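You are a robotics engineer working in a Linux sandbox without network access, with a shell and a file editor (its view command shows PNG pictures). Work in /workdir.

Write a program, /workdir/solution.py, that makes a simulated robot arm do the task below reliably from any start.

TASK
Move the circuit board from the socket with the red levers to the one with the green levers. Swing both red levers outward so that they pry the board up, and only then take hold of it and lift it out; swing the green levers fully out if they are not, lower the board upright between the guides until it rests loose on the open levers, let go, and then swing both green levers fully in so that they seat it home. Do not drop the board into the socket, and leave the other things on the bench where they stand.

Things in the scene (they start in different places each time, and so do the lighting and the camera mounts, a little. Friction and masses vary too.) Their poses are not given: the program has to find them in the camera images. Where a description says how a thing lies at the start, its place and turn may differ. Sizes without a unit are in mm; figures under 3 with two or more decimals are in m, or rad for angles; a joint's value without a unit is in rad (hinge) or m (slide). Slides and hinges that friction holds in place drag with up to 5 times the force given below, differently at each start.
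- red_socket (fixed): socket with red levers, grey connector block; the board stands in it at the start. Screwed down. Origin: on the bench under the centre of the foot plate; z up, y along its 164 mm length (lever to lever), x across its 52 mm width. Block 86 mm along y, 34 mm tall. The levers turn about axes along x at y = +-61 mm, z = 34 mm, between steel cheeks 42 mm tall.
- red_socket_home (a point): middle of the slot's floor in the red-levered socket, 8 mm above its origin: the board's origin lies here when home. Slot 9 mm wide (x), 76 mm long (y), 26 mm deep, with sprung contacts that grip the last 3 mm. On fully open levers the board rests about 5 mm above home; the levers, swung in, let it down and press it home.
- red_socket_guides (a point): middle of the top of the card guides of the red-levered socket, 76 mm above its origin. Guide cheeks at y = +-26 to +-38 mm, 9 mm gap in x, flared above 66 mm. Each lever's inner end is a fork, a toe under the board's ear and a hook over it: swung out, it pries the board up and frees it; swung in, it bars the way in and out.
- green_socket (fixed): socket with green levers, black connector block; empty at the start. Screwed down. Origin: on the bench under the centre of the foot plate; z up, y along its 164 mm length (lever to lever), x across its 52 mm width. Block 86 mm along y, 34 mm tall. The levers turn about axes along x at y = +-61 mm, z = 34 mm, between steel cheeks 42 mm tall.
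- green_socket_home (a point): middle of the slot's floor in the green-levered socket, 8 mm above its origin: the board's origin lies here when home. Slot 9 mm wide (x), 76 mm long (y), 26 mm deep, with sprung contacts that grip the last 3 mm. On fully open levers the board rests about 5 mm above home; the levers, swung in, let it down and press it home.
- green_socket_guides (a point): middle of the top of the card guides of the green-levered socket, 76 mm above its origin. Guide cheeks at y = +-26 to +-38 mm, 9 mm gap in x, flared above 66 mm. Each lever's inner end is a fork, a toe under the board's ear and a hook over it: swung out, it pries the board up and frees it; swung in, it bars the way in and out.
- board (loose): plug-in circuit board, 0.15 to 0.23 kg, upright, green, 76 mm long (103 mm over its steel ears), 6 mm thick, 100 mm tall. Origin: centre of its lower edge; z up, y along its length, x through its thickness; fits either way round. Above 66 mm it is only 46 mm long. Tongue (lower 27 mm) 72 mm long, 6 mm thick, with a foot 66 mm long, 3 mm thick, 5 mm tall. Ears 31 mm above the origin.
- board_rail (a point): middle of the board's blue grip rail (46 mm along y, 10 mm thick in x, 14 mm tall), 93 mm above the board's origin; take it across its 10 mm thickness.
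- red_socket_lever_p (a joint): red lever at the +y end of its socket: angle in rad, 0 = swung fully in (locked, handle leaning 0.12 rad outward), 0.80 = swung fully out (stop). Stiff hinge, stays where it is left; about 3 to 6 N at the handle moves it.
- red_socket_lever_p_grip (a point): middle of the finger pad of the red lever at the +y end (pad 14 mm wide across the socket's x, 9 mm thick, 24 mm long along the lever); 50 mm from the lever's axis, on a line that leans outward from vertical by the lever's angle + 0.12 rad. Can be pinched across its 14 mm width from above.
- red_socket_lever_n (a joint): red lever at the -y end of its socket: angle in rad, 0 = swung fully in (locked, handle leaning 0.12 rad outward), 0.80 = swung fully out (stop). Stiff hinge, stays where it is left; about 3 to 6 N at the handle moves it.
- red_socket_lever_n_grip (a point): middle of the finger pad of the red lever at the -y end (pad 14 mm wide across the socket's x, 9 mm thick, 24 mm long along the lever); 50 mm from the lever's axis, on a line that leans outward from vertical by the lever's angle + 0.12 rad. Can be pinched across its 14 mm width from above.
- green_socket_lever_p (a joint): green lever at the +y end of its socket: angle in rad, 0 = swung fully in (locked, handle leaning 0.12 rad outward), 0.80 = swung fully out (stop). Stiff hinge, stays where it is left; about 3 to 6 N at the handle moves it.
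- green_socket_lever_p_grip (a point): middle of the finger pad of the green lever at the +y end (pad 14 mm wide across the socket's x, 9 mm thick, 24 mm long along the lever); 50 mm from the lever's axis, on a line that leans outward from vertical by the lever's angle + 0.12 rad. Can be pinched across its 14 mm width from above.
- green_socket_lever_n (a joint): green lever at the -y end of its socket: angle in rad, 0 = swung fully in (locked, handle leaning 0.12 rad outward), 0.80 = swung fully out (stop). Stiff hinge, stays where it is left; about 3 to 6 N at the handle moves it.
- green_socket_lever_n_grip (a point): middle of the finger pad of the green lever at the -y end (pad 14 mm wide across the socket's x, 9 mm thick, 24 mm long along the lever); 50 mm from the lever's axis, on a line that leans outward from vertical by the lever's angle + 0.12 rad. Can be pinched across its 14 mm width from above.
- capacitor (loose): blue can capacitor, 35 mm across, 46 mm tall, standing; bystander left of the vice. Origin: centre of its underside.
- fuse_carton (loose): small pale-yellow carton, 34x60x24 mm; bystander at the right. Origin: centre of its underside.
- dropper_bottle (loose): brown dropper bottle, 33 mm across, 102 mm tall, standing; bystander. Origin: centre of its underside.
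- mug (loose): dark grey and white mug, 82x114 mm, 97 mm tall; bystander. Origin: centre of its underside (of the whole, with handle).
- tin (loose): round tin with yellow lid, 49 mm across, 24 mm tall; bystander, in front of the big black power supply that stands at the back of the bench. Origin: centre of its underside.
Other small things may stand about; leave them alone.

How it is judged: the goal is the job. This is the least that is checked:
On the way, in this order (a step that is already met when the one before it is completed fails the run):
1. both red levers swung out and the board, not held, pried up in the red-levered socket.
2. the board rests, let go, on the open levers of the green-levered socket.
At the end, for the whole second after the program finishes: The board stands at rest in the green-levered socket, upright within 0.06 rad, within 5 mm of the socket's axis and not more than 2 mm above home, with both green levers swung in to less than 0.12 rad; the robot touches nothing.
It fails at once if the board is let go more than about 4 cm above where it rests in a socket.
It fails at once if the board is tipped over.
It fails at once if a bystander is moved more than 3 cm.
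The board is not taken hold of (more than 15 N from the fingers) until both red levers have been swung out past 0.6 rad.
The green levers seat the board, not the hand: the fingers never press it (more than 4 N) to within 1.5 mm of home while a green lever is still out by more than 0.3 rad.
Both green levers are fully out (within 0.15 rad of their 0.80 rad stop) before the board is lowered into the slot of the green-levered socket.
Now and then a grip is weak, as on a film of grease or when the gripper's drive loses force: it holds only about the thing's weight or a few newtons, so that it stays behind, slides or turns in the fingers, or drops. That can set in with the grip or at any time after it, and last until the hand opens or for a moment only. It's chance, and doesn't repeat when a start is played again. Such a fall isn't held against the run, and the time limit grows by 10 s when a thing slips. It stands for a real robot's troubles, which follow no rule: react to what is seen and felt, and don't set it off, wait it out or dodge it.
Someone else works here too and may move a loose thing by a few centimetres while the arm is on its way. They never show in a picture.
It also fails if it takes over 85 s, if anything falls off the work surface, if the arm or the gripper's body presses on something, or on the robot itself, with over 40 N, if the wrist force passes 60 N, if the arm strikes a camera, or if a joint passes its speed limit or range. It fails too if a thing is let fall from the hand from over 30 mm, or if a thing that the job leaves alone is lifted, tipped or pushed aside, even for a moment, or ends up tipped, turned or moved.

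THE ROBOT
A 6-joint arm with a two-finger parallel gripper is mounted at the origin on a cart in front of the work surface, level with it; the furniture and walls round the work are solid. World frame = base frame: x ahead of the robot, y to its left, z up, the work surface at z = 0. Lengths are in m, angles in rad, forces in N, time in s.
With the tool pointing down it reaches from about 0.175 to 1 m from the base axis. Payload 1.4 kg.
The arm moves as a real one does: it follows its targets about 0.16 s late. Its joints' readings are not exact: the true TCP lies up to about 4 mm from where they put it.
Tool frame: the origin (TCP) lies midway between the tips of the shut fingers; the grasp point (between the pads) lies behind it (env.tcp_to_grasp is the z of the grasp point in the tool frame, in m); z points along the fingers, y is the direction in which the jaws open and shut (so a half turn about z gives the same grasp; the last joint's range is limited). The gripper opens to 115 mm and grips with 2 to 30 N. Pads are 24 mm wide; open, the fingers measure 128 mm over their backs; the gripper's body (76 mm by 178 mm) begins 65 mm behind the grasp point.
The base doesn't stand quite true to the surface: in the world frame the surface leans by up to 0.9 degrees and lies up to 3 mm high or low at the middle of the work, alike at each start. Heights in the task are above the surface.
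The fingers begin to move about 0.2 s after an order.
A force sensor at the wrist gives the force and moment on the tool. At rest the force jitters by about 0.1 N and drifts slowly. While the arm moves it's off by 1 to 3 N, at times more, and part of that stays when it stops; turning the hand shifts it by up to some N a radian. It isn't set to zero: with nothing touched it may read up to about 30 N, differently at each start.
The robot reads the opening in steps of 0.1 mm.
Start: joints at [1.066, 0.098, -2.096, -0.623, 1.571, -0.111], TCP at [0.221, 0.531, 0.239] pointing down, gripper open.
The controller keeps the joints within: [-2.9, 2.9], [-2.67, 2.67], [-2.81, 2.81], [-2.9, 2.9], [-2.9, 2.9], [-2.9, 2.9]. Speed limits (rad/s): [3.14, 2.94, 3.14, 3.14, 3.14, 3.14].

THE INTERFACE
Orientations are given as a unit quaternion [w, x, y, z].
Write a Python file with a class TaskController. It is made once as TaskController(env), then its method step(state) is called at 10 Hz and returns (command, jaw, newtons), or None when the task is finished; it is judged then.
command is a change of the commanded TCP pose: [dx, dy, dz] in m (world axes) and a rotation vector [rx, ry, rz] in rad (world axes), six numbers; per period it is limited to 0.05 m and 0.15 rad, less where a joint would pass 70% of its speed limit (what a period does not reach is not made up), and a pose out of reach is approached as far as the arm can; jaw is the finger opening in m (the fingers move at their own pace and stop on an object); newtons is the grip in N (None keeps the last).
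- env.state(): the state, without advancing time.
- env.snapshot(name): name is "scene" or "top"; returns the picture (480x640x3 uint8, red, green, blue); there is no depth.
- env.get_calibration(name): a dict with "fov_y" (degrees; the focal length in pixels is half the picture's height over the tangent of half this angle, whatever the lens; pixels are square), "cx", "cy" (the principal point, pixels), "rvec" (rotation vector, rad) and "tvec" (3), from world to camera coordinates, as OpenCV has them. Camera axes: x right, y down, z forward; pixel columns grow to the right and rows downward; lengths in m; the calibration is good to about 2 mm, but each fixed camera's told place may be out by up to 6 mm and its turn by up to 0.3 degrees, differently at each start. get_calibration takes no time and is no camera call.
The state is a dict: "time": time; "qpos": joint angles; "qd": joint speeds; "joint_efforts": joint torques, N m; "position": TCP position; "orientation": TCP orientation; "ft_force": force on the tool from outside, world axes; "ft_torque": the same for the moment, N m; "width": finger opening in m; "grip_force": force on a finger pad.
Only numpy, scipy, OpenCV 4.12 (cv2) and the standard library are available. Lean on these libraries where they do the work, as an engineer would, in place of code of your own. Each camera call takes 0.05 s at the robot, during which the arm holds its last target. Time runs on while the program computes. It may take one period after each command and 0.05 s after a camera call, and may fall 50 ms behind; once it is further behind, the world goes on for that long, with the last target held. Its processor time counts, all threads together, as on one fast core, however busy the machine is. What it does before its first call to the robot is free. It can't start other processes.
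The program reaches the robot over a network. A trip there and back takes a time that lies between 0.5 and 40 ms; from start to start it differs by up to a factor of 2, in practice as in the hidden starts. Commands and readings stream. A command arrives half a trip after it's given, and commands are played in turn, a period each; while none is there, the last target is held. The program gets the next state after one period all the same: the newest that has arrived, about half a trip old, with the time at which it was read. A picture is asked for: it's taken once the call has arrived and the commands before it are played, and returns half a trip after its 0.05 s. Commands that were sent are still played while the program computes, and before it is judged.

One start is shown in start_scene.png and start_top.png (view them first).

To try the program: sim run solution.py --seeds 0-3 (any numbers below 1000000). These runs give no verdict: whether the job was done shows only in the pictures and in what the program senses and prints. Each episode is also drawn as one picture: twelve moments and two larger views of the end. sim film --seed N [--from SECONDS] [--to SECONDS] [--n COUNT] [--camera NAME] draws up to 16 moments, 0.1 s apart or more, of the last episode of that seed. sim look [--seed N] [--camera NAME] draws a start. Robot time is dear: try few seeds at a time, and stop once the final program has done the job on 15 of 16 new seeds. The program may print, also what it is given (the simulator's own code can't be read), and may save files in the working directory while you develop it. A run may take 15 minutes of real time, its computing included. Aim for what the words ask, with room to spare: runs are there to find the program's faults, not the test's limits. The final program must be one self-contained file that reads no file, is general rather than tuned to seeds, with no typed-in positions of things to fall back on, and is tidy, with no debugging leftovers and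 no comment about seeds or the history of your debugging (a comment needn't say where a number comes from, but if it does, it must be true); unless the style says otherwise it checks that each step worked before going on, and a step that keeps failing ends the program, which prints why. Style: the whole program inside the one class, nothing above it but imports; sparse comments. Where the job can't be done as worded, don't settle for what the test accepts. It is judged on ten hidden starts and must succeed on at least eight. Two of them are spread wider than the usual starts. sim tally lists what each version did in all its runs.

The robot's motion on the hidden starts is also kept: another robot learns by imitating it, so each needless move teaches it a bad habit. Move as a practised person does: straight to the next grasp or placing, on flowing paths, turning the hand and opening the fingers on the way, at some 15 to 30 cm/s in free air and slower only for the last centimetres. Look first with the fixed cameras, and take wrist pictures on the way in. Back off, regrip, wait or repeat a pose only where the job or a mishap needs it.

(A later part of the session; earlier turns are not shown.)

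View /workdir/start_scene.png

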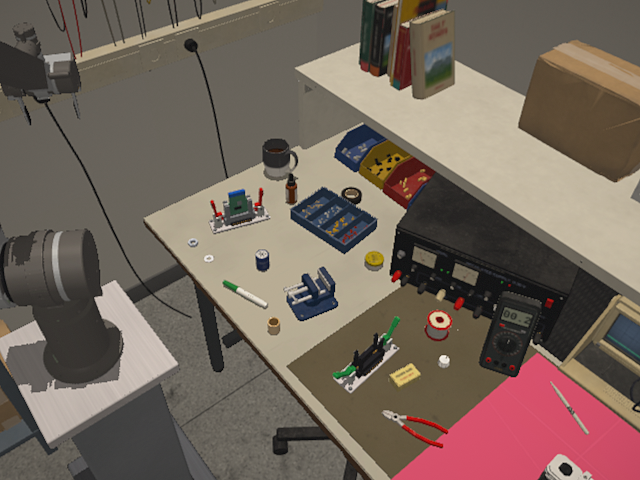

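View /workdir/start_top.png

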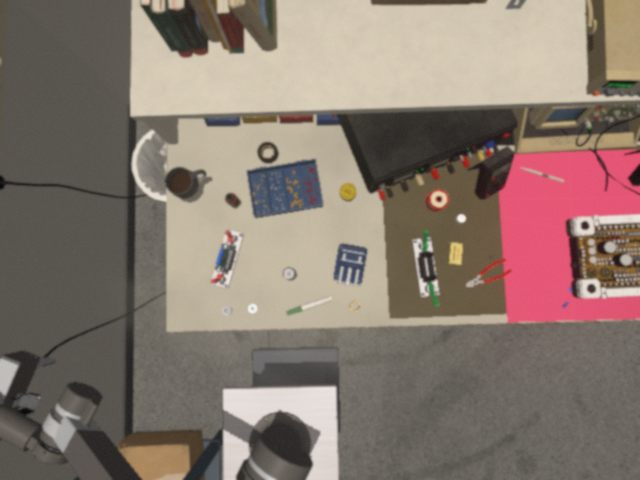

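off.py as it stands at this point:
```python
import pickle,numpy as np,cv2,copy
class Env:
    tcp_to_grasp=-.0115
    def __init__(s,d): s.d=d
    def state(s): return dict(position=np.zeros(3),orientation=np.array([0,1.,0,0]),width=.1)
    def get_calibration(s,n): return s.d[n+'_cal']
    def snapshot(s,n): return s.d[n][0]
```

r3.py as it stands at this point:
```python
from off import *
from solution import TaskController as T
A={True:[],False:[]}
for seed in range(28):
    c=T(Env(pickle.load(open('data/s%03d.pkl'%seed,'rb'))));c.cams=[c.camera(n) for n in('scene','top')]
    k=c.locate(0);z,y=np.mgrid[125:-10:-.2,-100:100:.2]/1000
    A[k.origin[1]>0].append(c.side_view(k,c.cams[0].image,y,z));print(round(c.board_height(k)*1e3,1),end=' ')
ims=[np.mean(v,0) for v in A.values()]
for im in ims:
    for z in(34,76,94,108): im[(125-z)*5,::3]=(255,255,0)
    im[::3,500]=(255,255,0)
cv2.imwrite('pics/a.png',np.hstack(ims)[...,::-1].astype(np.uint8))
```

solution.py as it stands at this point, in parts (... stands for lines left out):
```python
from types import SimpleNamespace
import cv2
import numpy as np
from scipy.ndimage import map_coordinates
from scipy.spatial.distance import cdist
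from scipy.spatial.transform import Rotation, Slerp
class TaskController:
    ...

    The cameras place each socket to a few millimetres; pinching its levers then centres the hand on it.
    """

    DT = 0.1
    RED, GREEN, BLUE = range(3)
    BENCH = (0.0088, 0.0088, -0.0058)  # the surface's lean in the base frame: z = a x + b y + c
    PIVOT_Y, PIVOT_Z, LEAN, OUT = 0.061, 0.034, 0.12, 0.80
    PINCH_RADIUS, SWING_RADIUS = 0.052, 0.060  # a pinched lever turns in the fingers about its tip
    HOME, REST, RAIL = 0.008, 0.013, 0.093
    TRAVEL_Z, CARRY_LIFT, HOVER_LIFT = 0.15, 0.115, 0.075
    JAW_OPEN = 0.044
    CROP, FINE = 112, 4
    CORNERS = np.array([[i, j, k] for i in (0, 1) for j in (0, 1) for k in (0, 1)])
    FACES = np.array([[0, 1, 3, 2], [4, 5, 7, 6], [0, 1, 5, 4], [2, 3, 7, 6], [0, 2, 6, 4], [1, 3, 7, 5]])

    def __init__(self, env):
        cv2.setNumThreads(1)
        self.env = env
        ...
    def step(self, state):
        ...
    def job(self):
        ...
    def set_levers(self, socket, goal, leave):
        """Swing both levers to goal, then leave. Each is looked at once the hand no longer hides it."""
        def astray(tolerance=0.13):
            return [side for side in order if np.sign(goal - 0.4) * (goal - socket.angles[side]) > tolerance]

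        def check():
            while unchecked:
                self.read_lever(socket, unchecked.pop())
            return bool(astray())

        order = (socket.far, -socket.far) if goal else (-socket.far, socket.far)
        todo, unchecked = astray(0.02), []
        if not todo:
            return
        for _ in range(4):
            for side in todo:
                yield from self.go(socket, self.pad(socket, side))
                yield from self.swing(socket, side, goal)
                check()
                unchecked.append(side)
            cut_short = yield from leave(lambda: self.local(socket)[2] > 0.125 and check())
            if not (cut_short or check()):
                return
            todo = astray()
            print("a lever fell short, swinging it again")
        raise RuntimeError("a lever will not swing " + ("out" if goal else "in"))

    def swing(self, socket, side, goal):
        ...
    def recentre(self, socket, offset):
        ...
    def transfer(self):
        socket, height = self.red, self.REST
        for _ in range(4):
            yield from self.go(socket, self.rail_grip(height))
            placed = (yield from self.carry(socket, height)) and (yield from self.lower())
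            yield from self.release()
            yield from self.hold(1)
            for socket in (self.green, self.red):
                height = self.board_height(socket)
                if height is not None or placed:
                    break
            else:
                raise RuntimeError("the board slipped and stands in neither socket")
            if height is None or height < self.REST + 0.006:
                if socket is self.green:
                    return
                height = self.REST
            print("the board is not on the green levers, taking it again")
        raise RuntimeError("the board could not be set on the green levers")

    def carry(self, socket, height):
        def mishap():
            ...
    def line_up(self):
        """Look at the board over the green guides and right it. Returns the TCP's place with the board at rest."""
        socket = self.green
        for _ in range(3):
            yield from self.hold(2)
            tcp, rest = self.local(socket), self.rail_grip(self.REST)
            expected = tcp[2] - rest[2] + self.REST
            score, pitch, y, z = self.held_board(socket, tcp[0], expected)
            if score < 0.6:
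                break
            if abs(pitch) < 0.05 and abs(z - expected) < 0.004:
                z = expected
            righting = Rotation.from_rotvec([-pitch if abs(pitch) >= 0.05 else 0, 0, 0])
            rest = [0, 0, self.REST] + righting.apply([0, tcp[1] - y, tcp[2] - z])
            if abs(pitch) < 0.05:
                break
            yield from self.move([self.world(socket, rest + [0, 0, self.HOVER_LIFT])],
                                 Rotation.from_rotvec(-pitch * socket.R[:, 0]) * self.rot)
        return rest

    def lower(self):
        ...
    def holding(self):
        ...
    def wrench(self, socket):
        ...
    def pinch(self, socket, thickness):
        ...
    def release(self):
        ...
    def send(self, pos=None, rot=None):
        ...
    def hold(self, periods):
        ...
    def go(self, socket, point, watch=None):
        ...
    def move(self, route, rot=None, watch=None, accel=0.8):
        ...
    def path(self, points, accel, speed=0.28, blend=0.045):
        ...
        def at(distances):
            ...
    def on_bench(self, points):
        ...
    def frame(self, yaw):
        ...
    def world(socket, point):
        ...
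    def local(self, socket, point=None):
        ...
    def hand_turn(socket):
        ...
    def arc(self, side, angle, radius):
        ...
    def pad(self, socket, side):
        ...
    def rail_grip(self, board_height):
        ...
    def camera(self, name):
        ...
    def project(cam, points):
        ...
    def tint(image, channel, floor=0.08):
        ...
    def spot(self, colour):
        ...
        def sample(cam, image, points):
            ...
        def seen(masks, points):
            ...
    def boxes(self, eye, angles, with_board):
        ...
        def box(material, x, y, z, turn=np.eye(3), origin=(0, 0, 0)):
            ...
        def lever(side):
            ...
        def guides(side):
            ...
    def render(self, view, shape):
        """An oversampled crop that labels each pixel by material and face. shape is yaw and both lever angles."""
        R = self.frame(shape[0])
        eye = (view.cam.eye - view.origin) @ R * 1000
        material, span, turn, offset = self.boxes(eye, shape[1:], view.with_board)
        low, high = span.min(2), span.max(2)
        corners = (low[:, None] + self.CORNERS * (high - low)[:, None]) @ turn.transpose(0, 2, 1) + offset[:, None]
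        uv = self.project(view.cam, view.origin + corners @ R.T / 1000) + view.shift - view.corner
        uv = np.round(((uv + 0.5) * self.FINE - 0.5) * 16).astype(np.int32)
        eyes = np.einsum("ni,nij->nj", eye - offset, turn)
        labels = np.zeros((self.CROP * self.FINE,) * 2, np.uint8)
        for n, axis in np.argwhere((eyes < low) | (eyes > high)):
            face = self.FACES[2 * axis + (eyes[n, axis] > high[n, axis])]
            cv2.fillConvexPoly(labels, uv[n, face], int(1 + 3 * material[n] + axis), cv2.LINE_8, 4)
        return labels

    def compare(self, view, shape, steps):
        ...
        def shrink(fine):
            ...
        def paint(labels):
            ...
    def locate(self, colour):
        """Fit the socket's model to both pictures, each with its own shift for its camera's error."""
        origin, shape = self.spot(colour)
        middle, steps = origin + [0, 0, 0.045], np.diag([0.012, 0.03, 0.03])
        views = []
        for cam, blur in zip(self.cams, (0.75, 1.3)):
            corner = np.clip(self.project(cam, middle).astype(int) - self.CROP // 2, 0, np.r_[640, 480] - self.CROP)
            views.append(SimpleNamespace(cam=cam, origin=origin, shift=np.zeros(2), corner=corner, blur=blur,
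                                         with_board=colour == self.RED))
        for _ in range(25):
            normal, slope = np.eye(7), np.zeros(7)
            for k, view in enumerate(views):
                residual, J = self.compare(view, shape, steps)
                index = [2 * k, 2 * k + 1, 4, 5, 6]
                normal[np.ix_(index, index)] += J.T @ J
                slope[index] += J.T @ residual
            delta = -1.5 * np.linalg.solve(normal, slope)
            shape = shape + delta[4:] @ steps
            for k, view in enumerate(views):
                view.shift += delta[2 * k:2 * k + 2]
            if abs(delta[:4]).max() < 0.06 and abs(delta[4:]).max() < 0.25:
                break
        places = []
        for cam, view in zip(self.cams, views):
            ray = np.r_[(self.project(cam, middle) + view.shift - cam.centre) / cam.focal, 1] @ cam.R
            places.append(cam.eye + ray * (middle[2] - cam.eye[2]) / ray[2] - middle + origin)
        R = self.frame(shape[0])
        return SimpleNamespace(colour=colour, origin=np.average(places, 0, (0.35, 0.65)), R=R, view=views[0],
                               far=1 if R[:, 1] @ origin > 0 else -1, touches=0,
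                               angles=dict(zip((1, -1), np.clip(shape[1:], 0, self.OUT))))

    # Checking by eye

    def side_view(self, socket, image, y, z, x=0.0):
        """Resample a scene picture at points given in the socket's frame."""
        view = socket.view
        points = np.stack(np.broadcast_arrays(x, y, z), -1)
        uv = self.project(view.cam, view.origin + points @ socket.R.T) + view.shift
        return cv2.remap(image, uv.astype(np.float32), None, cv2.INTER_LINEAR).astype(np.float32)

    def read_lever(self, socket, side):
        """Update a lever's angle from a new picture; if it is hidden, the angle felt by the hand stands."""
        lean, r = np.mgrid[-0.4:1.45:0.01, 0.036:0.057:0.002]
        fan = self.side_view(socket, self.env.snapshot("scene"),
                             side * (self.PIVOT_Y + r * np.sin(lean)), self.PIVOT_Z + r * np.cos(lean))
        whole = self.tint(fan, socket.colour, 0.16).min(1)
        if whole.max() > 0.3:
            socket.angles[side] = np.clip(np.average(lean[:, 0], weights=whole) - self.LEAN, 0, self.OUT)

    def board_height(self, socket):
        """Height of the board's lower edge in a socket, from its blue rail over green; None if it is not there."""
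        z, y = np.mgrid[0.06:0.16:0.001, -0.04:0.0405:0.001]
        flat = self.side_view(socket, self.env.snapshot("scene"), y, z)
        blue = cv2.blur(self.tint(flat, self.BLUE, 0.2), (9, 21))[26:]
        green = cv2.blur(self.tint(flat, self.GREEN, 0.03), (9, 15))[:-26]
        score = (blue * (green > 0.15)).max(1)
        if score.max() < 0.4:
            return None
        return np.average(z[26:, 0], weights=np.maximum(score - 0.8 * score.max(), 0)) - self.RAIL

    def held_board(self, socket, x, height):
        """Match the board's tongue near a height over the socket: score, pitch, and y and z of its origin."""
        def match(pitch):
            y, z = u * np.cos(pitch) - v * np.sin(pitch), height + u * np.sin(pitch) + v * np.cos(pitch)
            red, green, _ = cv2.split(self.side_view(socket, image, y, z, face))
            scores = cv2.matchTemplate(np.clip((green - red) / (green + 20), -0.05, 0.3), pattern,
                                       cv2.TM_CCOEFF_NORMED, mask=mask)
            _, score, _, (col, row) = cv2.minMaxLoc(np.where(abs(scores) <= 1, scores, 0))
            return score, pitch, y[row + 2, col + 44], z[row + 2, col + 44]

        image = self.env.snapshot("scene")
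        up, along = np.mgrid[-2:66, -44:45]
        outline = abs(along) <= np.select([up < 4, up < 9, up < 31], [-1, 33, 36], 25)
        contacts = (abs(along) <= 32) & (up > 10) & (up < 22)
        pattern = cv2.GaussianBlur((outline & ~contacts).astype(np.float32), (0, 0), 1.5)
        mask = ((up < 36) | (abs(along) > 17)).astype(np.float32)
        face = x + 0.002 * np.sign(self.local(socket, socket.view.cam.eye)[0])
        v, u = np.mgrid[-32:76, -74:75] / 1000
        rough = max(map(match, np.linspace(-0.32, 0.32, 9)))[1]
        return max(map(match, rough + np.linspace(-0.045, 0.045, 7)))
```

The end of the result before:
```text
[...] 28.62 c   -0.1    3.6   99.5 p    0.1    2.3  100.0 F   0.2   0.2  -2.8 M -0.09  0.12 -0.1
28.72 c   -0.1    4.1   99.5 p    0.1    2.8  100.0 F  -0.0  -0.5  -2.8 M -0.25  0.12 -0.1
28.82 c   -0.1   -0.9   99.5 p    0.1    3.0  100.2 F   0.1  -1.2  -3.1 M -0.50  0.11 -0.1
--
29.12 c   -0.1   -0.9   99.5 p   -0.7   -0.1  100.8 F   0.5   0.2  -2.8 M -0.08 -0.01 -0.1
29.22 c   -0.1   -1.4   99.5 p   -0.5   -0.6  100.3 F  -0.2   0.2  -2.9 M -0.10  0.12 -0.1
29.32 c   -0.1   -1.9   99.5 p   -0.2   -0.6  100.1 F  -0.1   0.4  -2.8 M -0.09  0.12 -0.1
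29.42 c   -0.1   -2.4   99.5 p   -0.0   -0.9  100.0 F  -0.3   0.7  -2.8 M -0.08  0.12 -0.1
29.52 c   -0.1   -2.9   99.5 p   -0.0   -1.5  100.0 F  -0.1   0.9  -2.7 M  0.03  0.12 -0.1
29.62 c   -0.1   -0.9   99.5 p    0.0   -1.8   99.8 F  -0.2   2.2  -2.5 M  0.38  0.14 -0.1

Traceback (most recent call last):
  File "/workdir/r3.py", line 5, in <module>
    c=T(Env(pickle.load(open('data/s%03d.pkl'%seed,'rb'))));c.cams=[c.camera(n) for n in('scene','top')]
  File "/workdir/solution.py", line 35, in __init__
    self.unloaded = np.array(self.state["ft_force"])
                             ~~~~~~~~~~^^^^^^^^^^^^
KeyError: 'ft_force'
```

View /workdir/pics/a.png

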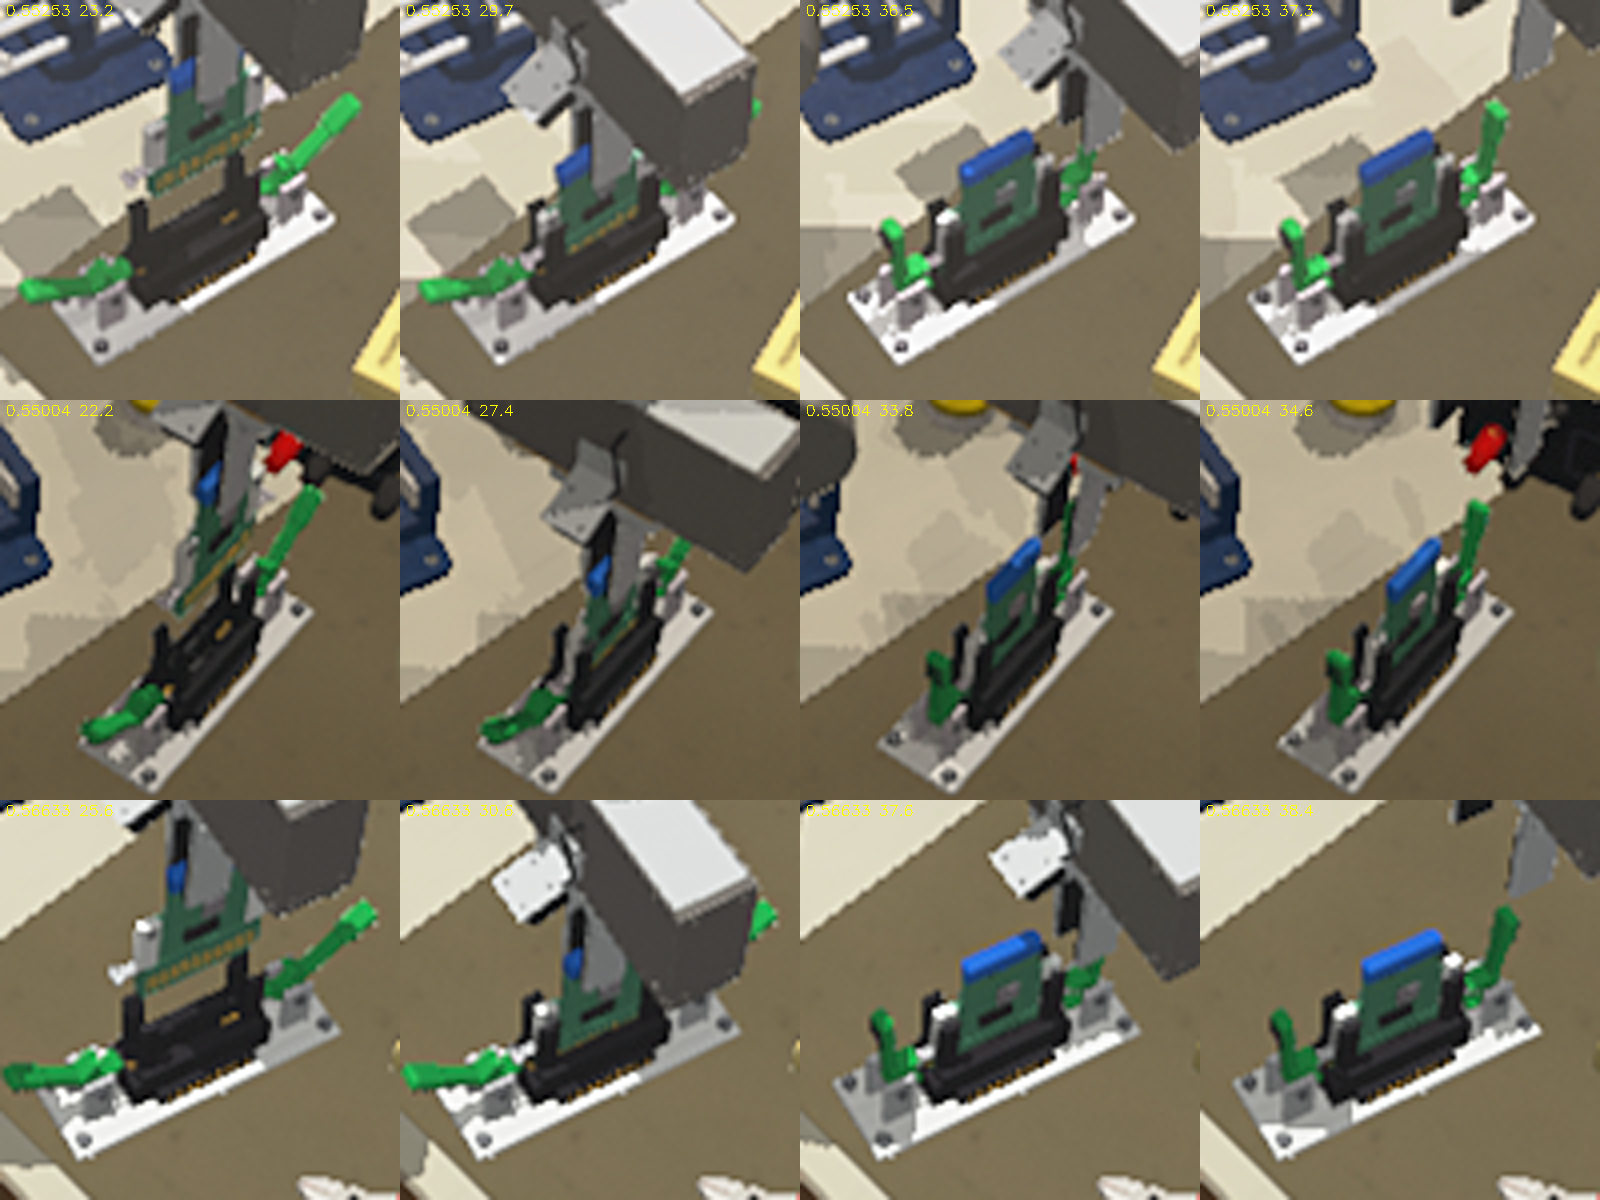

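```bash
cd /workdir; sed -i 's/width=.1)/width=.1,ft_force=np.zeros(3))/' off.py; python3 r3.py
```

View /workdir/pics/a.png

```text
11.3 11.7 11.2 10.6 11.7 11.2 10.5 12.0 12.5 11.6 10.9 10.6 10.9 10.9 12.4 9.2 10.5 10.4 11.5 10.7 12.9 10.5 13.7 10.8 11.8 10.7 10.6 10.4
```

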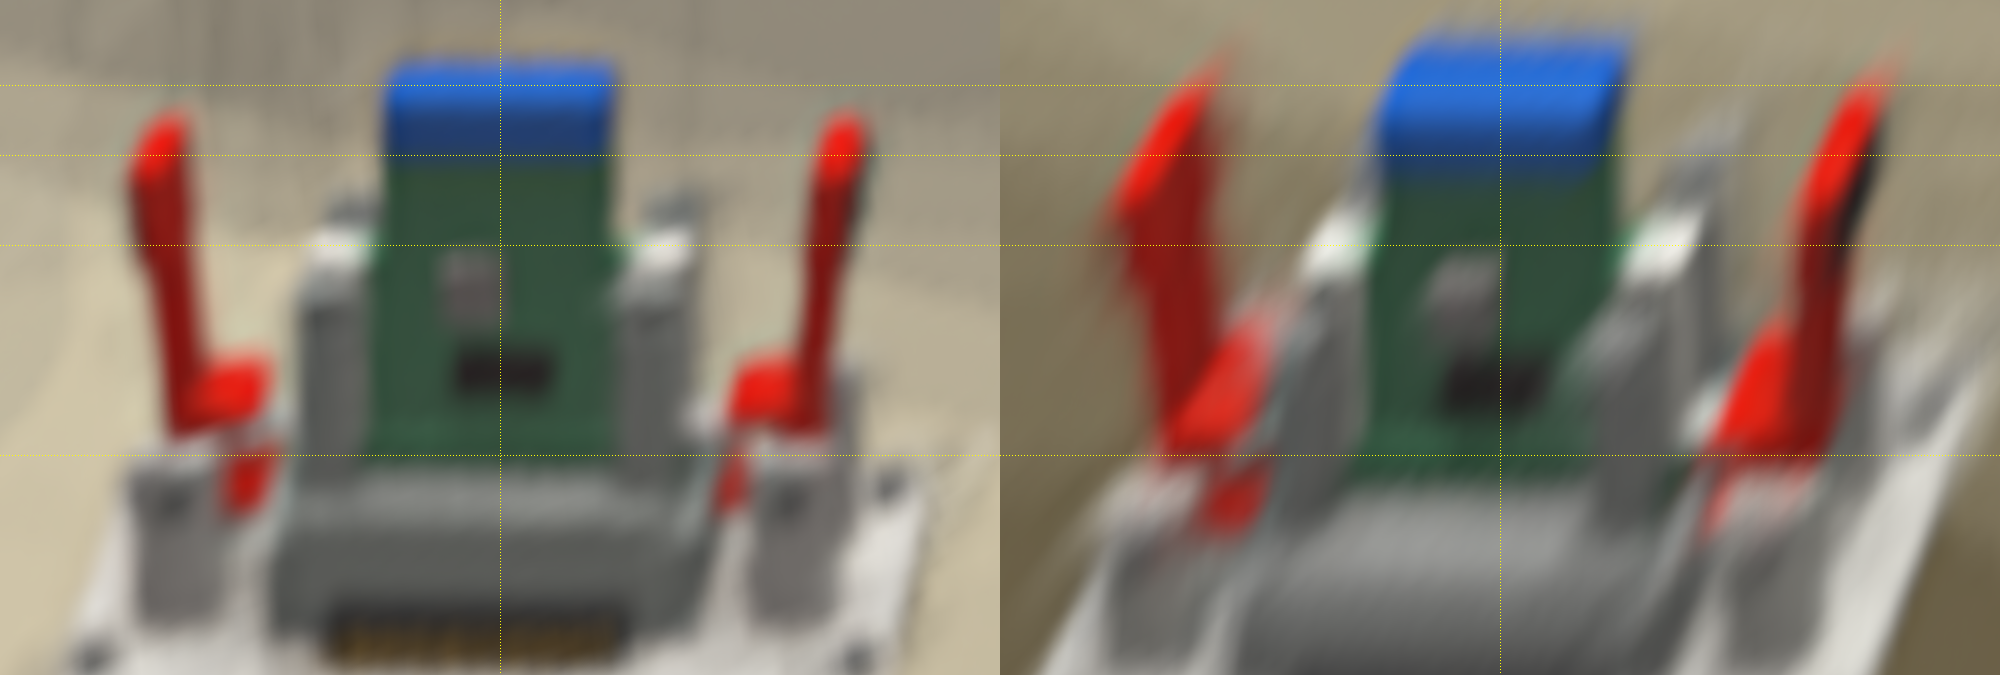

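```bash
cd /workdir; python3 - <<'E'
s=open('solution.py').read()
def rep(a,b):
    global s
    assert s.count(a)==1,a
    s=s.replace(a,b)
rep("""        return np.average(z[26:, 0], weights=np.maximum(score - 0.8 * score.max(), 0)) - self.RAIL
""","""        middle = np.average(z[26:, 0], weights=np.maximum(score - 0.8 * score.max(), 0))
        return middle - self.RAIL_BIAS - self.RAIL
""")
rep("y[row + 2, col + 44], z","y[row + 2, col + 44] + socket.far * self.TONGUE_BIAS, z")
rep("    CROP, FINE","    RAIL_BIAS, TONGUE_BIAS = 0.003, 0.001  # the rail reads this much too high, the tongue this much too near\n    CROP, FINE")
rep("def astray(tolerance=0.13):","def astray(tolerance=0.13 if goal else 0.06):")
rep("height < self.REST + 0.006","height < self.REST + 0.007")
open('solution.py','w').write(s)
E
cat solution.py dev_tail.py > dev.py; sim run dev.py --seeds 100-115 | grep -v drawn | sed 's/(forces.*limit)//'
```

```text
seed 100: ran (34.66 s, 0.47 s of it while the program computed)
  peaks : {'wrist_N': 29.54, 'joint_speed': 0.31}
  printed:
    sock [619.0, 203.0] -0.32 [0.01, 0.0] | sock [504.0, -359.0] 0.28 [0.11, 0.53] | key 0.56511
    x 5.0 | x 0.0 | lev 0.77 0.69 | lev 0.78 0.74 | x 0.6 | x -0.1 | lev 0.79 0.76 | lev 0.8 0.74 | held [0.77, 0.03] [-2.0, -0.0] | low True [-0.5, -0.5, 1.3]
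    board seated
    t25.5 h 13.7 | x 0.2 | x 0.0 | lev 0.0 0.0 | lev 0.0 0.0 | t33.3 h 9.8 | T 33.3
seed 101: ran (32.74 s, 0.48 s of it while the program computed)
  peaks : {'wrist_N': 28.42, 'joint_speed': 0.25}
  printed:
    sock [478.0, -435.0] 0.06 [0.0, 0.0] | sock [549.0, 163.0] -0.09 [0.36, 0.62] | key 0.57385
    x -1.5 | x 0.5 | lev 0.8 0.76 | lev 0.77 0.79 | x -1.6 | x 0.9 | lev 0.8 0.71 | lev 0.8 0.74 | held [0.95, 0.0] [4.0, 0.0] | low True [0.1, -0.4, -0.5]
    board seated
    t24.1 h 11.7 | x 0.2 | x -0.5 | lev 0.0 0.0 | lev 0.0 0.0 | t31.4 h 8.0 | T 31.4
seed 102: ran (35.32 s, 0.65 s of it while the program computed)
  peaks : {'wrist_N': 29.79, 'joint_speed': 0.24}
  printed:
    sock [535.0, 274.0] -0.14 [0.03, 0.0] | sock [432.0, -404.0] 0.04 [0.17, 0.29] | key 0.56716
    x -4.1 | x 0.7 | lev 0.8 0.71 | lev 0.74 0.73 | x -2.5 | x 0.0 | lev 0.8 0.75 | lev 0.8 0.76 | held [0.88, 0.02] [-5.0, -1.1] | low True [-0.1, -0.2, 0.9]
    board seated
    t26.9 h 11.5 | x 0.5 | x -0.4 | lev 0.0 0.0 | lev 0.0 0.0 | t34.0 h 7.2 | T 34.0
seed 103: ran (34.68 s, 1.1 s of it while the program computed)
  peaks : {'wrist_N': 27.63, 'joint_speed': 0.29}
  printed:
    sock [535.0, -394.0] 0.25 [0.01, 0.01] | sock [527.0, 107.0] 0.12 [0.56, 0.41] | key 0.58152
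    the board is not on the green levers, taking it again
    x -5.7 | x 1.2 | lev 0.8 0.74 | lev 0.76 0.78 | x -2.2 | x 1.1 | lev 0.8 0.71 | lev 0.8 0.76 | t19.7 h None | t19.7 h 14.4
    board seated
    held [0.94, 0.02] [3.0, 0.1] | low True [0.1, -0.7, -0.1] | t26.5 h 12.5 | x 0.7 | x -0.8 | lev 0.03 0.0 | lev 0.0 0.0 | t33.3 h 8.4 | T 33.3
seed 104: ran (33.72 s, 0.83 s of it while the program computed)
  peaks : {'wrist_N': 28.95, 'joint_speed': 0.24}
  printed:
    sock [501.0, 134.0] -0.26 [0.0, 0.0] | sock [474.0, -381.0] -0.06 [0.58, 0.28] | key 0.55140
    x -1.8 | x 1.2 | lev 0.8 0.75 | lev 0.8 0.74 | x 3.6 | x 0.8 | lev 0.79 0.77 | lev 0.79 0.76 | held [0.88, 0.04] [0.1, -3.0] | low True [-0.1, -0.4, 3.7]
    board seated
    t24.6 h 14.1 | x 0.6 | x -0.6 | lev 0.0 0.0 | lev 0.0 0.0 | t32.4 h 10.4 | T 32.4
seed 105: ran (34.24 s, 0.99 s of it while the program computed)
  peaks : {'wrist_N': 29.57, 'joint_speed': 0.22}
  printed:
    sock [544.0, 154.0] 0.0 [0.01, 0.0] | sock [507.0, -353.0] 0.03 [0.52, 0.43] | key 0.56468
    x -9.2 | x 0.9 | lev 0.79 0.71 | lev 0.77 0.77 | x 0.2 | x 0.2 | lev 0.8 0.76 | lev 0.78 0.78 | held [0.86, 0.0] [-3.0, -4.0] | low True [-0.3, -0.6, 0.9]
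    board seated
    t25.0 h 12.7 | x 0.6 | x -0.5 | lev 0.0 0.0 | lev 0.0 0.0 | t32.9 h 8.2 | T 32.9
seed 106: ran (27.57 s, 0.73 s of it while the program computed)
  peaks : {'wrist_N': 28.4, 'joint_speed': 0.31}
  printed:
    sock [448.0, -352.0] -0.03 [0.02, 0.0] | sock [512.0, 11.0] -0.21 [0.79, 0.32] | key 0.57447
    x 0.4 | lev 0.77 0.77 | x -1.4 | x 0.7 | lev 0.8 0.72 | lev 0.78 0.74 | held [0.95, 0.02] [1.0, 2.0] | low True [0.2, -0.5, -0.4] | t19.6 h 13.4 | x 0.1
    board seated
    x -1.1 | lev 0.0 0.0 | lev 0.0 0.0 | t26.2 h 9.3 | T 26.2
seed 107: ran (34.83 s, 0.77 s of it while the program computed)
  peaks : {'wrist_N': 30.26, 'joint_speed': 0.24}
  printed:
    sock [519.0, 135.0] 0.16 [0.01, 0.0] | sock [432.0, -386.0] 0.34 [0.31, 0.14] | key 0.57613
    x 3.8 | x 1.0 | lev 0.76 0.68 | lev 0.8 0.75 | x 0.6 | x 0.5 | lev 0.8 0.75 | lev 0.78 0.77 | held [0.73, -0.02] [-3.0, 0.0] | low True [-0.3, 0.0, 1.0]
    board seated
    t25.8 h 13.5 | x 0.6 | x -0.4 | lev 0.0 0.0 | lev 0.0 0.0 | t33.5 h 8.1 | T 33.5
seed 108: ran (36.14 s, 0.69 s of it while the program computed)
  peaks : {'wrist_N': 31.58, 'joint_speed': 0.27}
  printed:
    sock [472.0, 200.0] -0.11 [0.0, 0.0] | sock [493.0, -394.0] 0.27 [0.24, 0.17] | key 0.55775
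    x 2.8 | x 0.5 | lev 0.8 0.7 | lev 0.78 0.73 | x 1.9 | x 0.1 | lev 0.8 0.77 | lev 0.8 0.76 | held [0.72, 0.0] [-2.0, 0.0] | low True [-0.4, -0.1, 1.1]
    board seated
    t26.7 h 13.2 | x 0.4 | x -0.2 | lev 0.0 0.0 | lev 0.0 0.0 | t34.8 h 8.3 | T 34.8
seed 109: ran (33.84 s, 1.07 s of it while the program computed)
  peaks : {'wrist_N': 30.57, 'joint_speed': 0.22}
  printed:
    sock [517.0, -410.0] -0.12 [0.0, 0.0] | sock [610.0, 159.0] -0.0 [0.26, 0.37] | key 0.57883
    x 3.0 | x -0.0 | lev 0.8 0.75 | lev 0.78 0.77 | x -0.9 | x 0.7 | lev 0.8 0.75 | lev 0.8 0.74 | held [0.96, 0.02] [4.0, 0.1] | low True [0.2, -0.5, -0.3]
    board seated
    t25.0 h 12.6 | x 0.0 | x -0.1 | lev 0.0 0.0 | lev 0.0 0.0 | t32.5 h 8.1 | T 32.5
seed 110: ran (32.03 s, 0.66 s of it while the program computed)
  peaks : {'wrist_N': 31.06, 'joint_speed': 0.24}
  printed:
    sock [495.0, -371.0] -0.0 [0.01, 0.0] | sock [565.0, 157.0] 0.14 [0.34, 0.64] | key 0.56688
    x 0.6 | x 0.2 | lev 0.8 0.71 | lev 0.76 0.76 | x -1.3 | x 0.5 | lev 0.8 0.73 | lev 0.8 0.75 | held [0.94, 0.02] [3.0, 1.1] | low True [0.1, -0.4, -0.4]
    board seated
    t23.7 h 13.2 | x 0.2 | x -0.2 | lev 0.0 0.0 | lev 0.0 0.0 | t30.7 h 8.8 | T 30.7
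seed 111: ran (34.38 s, 0.7 s of it while the program computed)
  peaks : {'wrist_N': 30.73, 'joint_speed': 0.25}
  printed:
    sock [503.0, 1.0] 0.11 [0.01, 0.0] | sock [438.0, -378.0] 0.33 [0.16, 0.23] | key 0.58127
    x 1.7 | x 0.8 | lev 0.8 0.73 | lev 0.8 0.75 | x -0.1 | x 0.1 | lev 0.8 0.75 | lev 0.77 0.77 | held [0.75, 0.0] [0.0, -1.0] | low True [-0.4, -0.0, 0.9]
    board seated
    t24.9 h 13.8 | x 0.5 | x -0.4 | lev 0.0 0.0 | lev 0.0 0.0 | t33.0 h 11.1 | T 33.0
seed 112: ran (33.85 s, 0.79 s of it while the program computed)
  peaks : {'wrist_N': 24.53, 'joint_speed': 0.23}
  printed:
    sock [569.0, 217.0] -0.33 [0.0, 0.0] | sock [460.0, -378.0] -0.17 [0.58, 0.12] | key 0.58478
    x -5.3 | x 0.9 | lev 0.8 0.72 | lev 0.8 0.78 | x 0.8 | x 1.0 | lev 0.78 0.76 | lev 0.76 0.75 | held [0.91, 0.0] [-5.0, 0.0] | low True [-0.1, -0.3, 0.9]
    board seated
    t25.2 h 12.9 | x 0.6 | x -0.6 | lev 0.0 0.0 | lev 0.0 0.0 | t32.5 h 8.9 | T 32.5
seed 113: ran (32.81 s, 0.65 s of it while the program computed)
  peaks : {'wrist_N': 28.18, 'joint_speed': 0.22}
  printed:
    sock [533.0, 134.0] 0.08 [0.02, 0.0] | sock [494.0, -331.0] -0.23 [0.36, 0.52] | key 0.55632
    x -6.9 | x 1.0 | lev 0.8 0.71 | lev 0.76 0.77 | x 1.0 | x 0.7 | lev 0.8 0.76 | lev 0.79 0.78 | held [0.92, 0.0] [-2.0, 0.0] | low True [0.1, -0.2, 0.8]
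    board seated
    t24.5 h 13.0 | x 0.6 | x -0.6 | lev 0.01 0.0 | lev 0.0 0.0 | t31.4 h 7.9 | T 31.4
seed 114: ran (33.56 s, 1.2 s of it while the program computed)
  peaks : {'wrist_N': 31.81, 'joint_speed': 0.26}
  printed:
    sock [524.0, -374.0] 0.14 [0.01, 0.0] | sock [520.0, 214.0] 0.0 [0.16, 0.33] | key 0.55364
    x -2.5 | x -0.4 | lev 0.8 0.76 | lev 0.79 0.78 | x -0.2 | x 0.2 | lev 0.8 0.72 | lev 0.8 0.74 | held [0.94, 0.02] [2.0, 1.0] | low True [0.2, -0.3, -0.5]
    board seated
    t25.0 h 13.2 | x -0.3 | x 0.1 | lev 0.0 0.0 | lev 0.0 0.0 | t32.2 h 9.2 | T 32.2
seed 115: ran (33.67 s, 0.72 s of it while the program computed)
  peaks : {'wrist_N': 29.01, 'joint_speed': 0.24}
  printed:
    sock [455.0, -433.0] 0.22 [0.0, 0.0] | sock [578.0, 233.0] -0.06 [0.3, 0.57] | key 0.57159
    x 2.4 | x 0.5 | lev 0.79 0.75 | lev 0.78 0.79 | x -1.5 | x 0.8 | lev 0.8 0.75 | lev 0.8 0.74 | held [0.94, 0.02] [3.0, 0.1] | low True [0.2, -0.3, -0.5]
    board seated
    t24.9 h 12.7 | x 0.3 | x -0.4 | lev 0.0 0.0 | lev 0.0 0.0 | t32.3 h 9.5 | T 32.3
16 run
```

```bash
cd /workdir; python3 - <<'E'
s=open('solution.py').read()
def rep(a,b):
    global s
    assert s.count(a)==1,a
    s=s.replace(a,b)
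i=s.index("        lean, r = np.mgrid[-0.4");j=s.index("    def board_height")
s=s[:i]+'''        image = self.env.snapshot("scene")
        lean, r = np.mgrid[-0.2:1.25:0.01, 0.038:0.061:0.002]
        y, z = side * (self.PIVOT_Y + r * np.sin(lean)), self.PIVOT_Z + r * np.cos(lean)
        fans = [self.tint(self.side_view(socket, image, y, z, x), socket.colour, 0.16) for x in (-0.006, 0, 0.006)]
        cover = np.mean(fans, (0, 2))
        if cover.max() > 0.6:
            seen = np.average(lean[:, 0], weights=np.maximum(cover - 0.85 * cover.max(), 0))
            socket.angles[side] = np.clip(seen - self.LEAN, 0, self.OUT)

'''+s[j:]
rep("points @ socket.R.T) + view.shift","points @ socket.seen_R.T) + view.shift")
i=s.index("        R = self.frame(shape[0])\n        return Simple");j=s.index("    # Checking by eye")
s=s[:i]+'''        R, skew = self.frame(shape[0]), Rotation.from_rotvec([0, 0, self.ARM_SKEW]).as_matrix()
        sight = (self.cams[0].eye - origin) @ R
        return SimpleNamespace(colour=colour, origin=skew @ np.average(places, 0, (0.35, 0.65)), R=skew @ R,
                               view=views[0], seen_R=R, facing=abs(sight[0]) / np.hypot(*sight[:2]),
                               far=1 if R[:, 1] @ origin > 0 else -1, touches=0,
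                               angles=dict(zip((1, -1), np.clip(shape[1:], 0, self.OUT))))

'''+s[j:]
rep("    PIVOT_Y, PIVOT_Z, LEAN,","    ARM_SKEW = -0.0045  # turn about the base axis from the cameras' world to the arm's readings\n    PIVOT_Y, PIVOT_Z, LEAN,")
rep("if score < 0.6:","if score < 0.6 or socket.facing < 0.3:")
rep("height < self.REST + 0.007","height < self.REST + max(0.007, 0.003 / socket.facing)")
rep("cut_short = yield from leave(lambda: self.local(socket)[2] > 0.125 and check())","cut_short = yield from leave(lambda: self.local(socket)[2] > 0.135 and check())")
open('solution.py','w').write(s)
E
cat > r4.py <<'E'
from off import *
from solution import TaskController as T
import glob
E=[];H=[]
for seed in range(28):
    c=T(Env(pickle.load(open('data/s%03d.pkl'%seed,'rb'))));c.cams=[c.camera(n) for n in('scene','top')];e=[]
    for col in(0,1):
        k=c.locate(col)
        for s in(1,-1):
            a=k.angles[s];k.angles[s]=np.nan;c.read_lever(k,s);e.append(k.angles[s]-a*col)
    E.append(e)
print('start error min/mean/max',np.min(E,0).round(2),np.mean(E,0).round(2),np.max(E,0).round(2))
for f in glob.glob('data/r_*'):
    d=pickle.load(open(f,'rb'));P=d['pics']
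    if len(P[0][2])>1:continue
    env=Env({'scene':[P[0][2]['scene']],'top':[P[1][2]['top']],'scene_cal':d['cal']['scene'],'top_cal':d['cal']['top']})
    c=T(env);c.cams=[c.camera(n) for n in('scene','top')];r,g=c.locate(0),c.locate(1);o=[]
    for i,k,s in((2,g,-1),(3,g,1),(4,r,-1),(5,r,1),(-3,g,1),(-2,g,-1)):
        env.d['scene']=[P[i][2]['scene']];k.angles[s]=np.nan;c.read_lever(k,s);o.append(k.angles[s])
    L=d['log'];weak=[(round(L[i][0]['time'],1),round(L[i][0]['grip_force']),L[i][4][:5]) for i in range(4,len(L)) if all(l[2]==0 for l in L[i-4:i]) and L[i][0]['grip_force']<.7*min(l[3] for l in L[i-3:i]) and L[i-3][3]>10]
    print(f[7:14],round(r.facing,2),round(g.facing,2),np.round(o,2),weak[:1],len(weak))
E
python3 r4.py; sim tally
```

```text
start error min/mean/max [ 0.    0.   -0.02 -0.06] [ 0.    0.   -0.01 -0.02] [0.   0.01 0.01 0.03]
0.56438 0.63 0.63 [0.79 0.79 0.7  0.73 0.   0.  ] [] 0
0.55775 0.93 0.42 [0.69 0.76 0.77 0.75 0.   0.  ] [] 0
0.55583 0.82 0.74 [0.76 0.77 0.73 0.75 0.   0.  ] [] 0
0.55004 0.89 0.48 [0.73 0.75 0.76 0.73 0.   0.  ] [] 0
0.57613 0.77 0.41 [0.71 0.76 0.75 0.76 0.   0.  ] [] 0
0.55632 0.81 0.83 [0.73 0.76 0.75 0.78 0.   0.  ] [] 0
0.58478 0.98 0.8 [0.73 0.76 0.76 0.75 0.   0.  ] [] 0
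0.57308 0.89 0.87 [0.78 0.79 0.74 0.75 0.   0.  ] [] 0
0.57883 0.73 0.84 [0.75 0.78 0.74 0.73 0.   0.  ] [] 0
0.55140 0.97 0.71 [0.74 0.76 0.77 0.77 0.   0.  ] [(20.3, 17, 'carry')] 1
0.56716 0.94 0.66 [0.72 0.73 0.75 0.76 0.   0.  ] [] 0
0.58131 0.47 0.77 [0.76 0.79 0.75 0.76 0.   0.  ] [] 0
0.56468 0.86 0.68 [0.71 0.78 0.75 0.77 0.   0.  ] [] 0
0.55364 0.55 0.87 [0.77 0.77 0.71 0.75 0.   0.  ] [] 0
0.57385 0.6 0.91 [0.76 0.78 0.71 0.76 0.   0.  ] [] 0
0.56776 0.53 0.7 [0.76 0.76 0.72 0.76 0.   0.  ] [] 0
0.56511 0.97 0.45 [0.69 0.74 0.76 0.74 0.   0.  ] [] 0
0.58127 0.77 0.44 [0.72 0.76 0.74 0.76 0.   0.  ] [] 0
0.56688 0.67 0.77 [0.73 0.75 0.73 0.76 0.   0.  ] [] 0
0.55253 0.93 0.79 [0.75 0.76 0.76 0.77 0.   0.  ] [] 0
0.57447 0.75 0.93 [0.76 0.77  nan 0.75 0.01 0.  ] [] 0
0.56633 0.77 0.81 [0.74 0.75 0.74 0.78 0.   0.  ] [(20.1, 9, 'carry')] 4
0.57159 0.45 0.89 [0.76 0.78 0.71 0.75 0.   0.  ] [] 0
0.58152 0.4 0.78 [0.75 0.78 0.7  0.78 0.   0.  ] [(19.2, 6, 'carry')] 4
version 1, grab.py: 4 runs, on seeds 0-3; peak wrist force 0 N, highest fall 0 mm, largest shift of a thing to be left alone 0 mm
version 2, grab.py: 24 runs, on seeds 4-27; peak wrist force 0 N, highest fall 0 mm, largest shift of a thing to be left alone 0 mm
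version 3, e1.py: 1 runs, on seeds 2; peak wrist force 34 N, highest fall 0 mm, largest shift of a thing to be left alone 0 mm
version 4, e2.py: 4 runs, on seeds 8,13,24,27; peak wrist force 62 N, highest fall 0 mm, largest shift of a thing to be left alone 2 mm
version 5, e3.py: 4 runs, on seeds 4-7; peak wrist force 37 N, highest fall 0 mm, largest shift of a thing to be left alone 0 mm
version 6, dev.py: 8 runs, on seeds 6-7,9,14,19-20,25-26; peak wrist force 33 N, highest fall 0 mm, largest shift of a thing to be left alone 0 mm
version 7, dev.py: 16 runs, on seeds 100-115; peak wrist force 32 N, highest fall 0 mm, largest shift of a thing to be left alone 2 mm
The program as it stands hasn't run.
```

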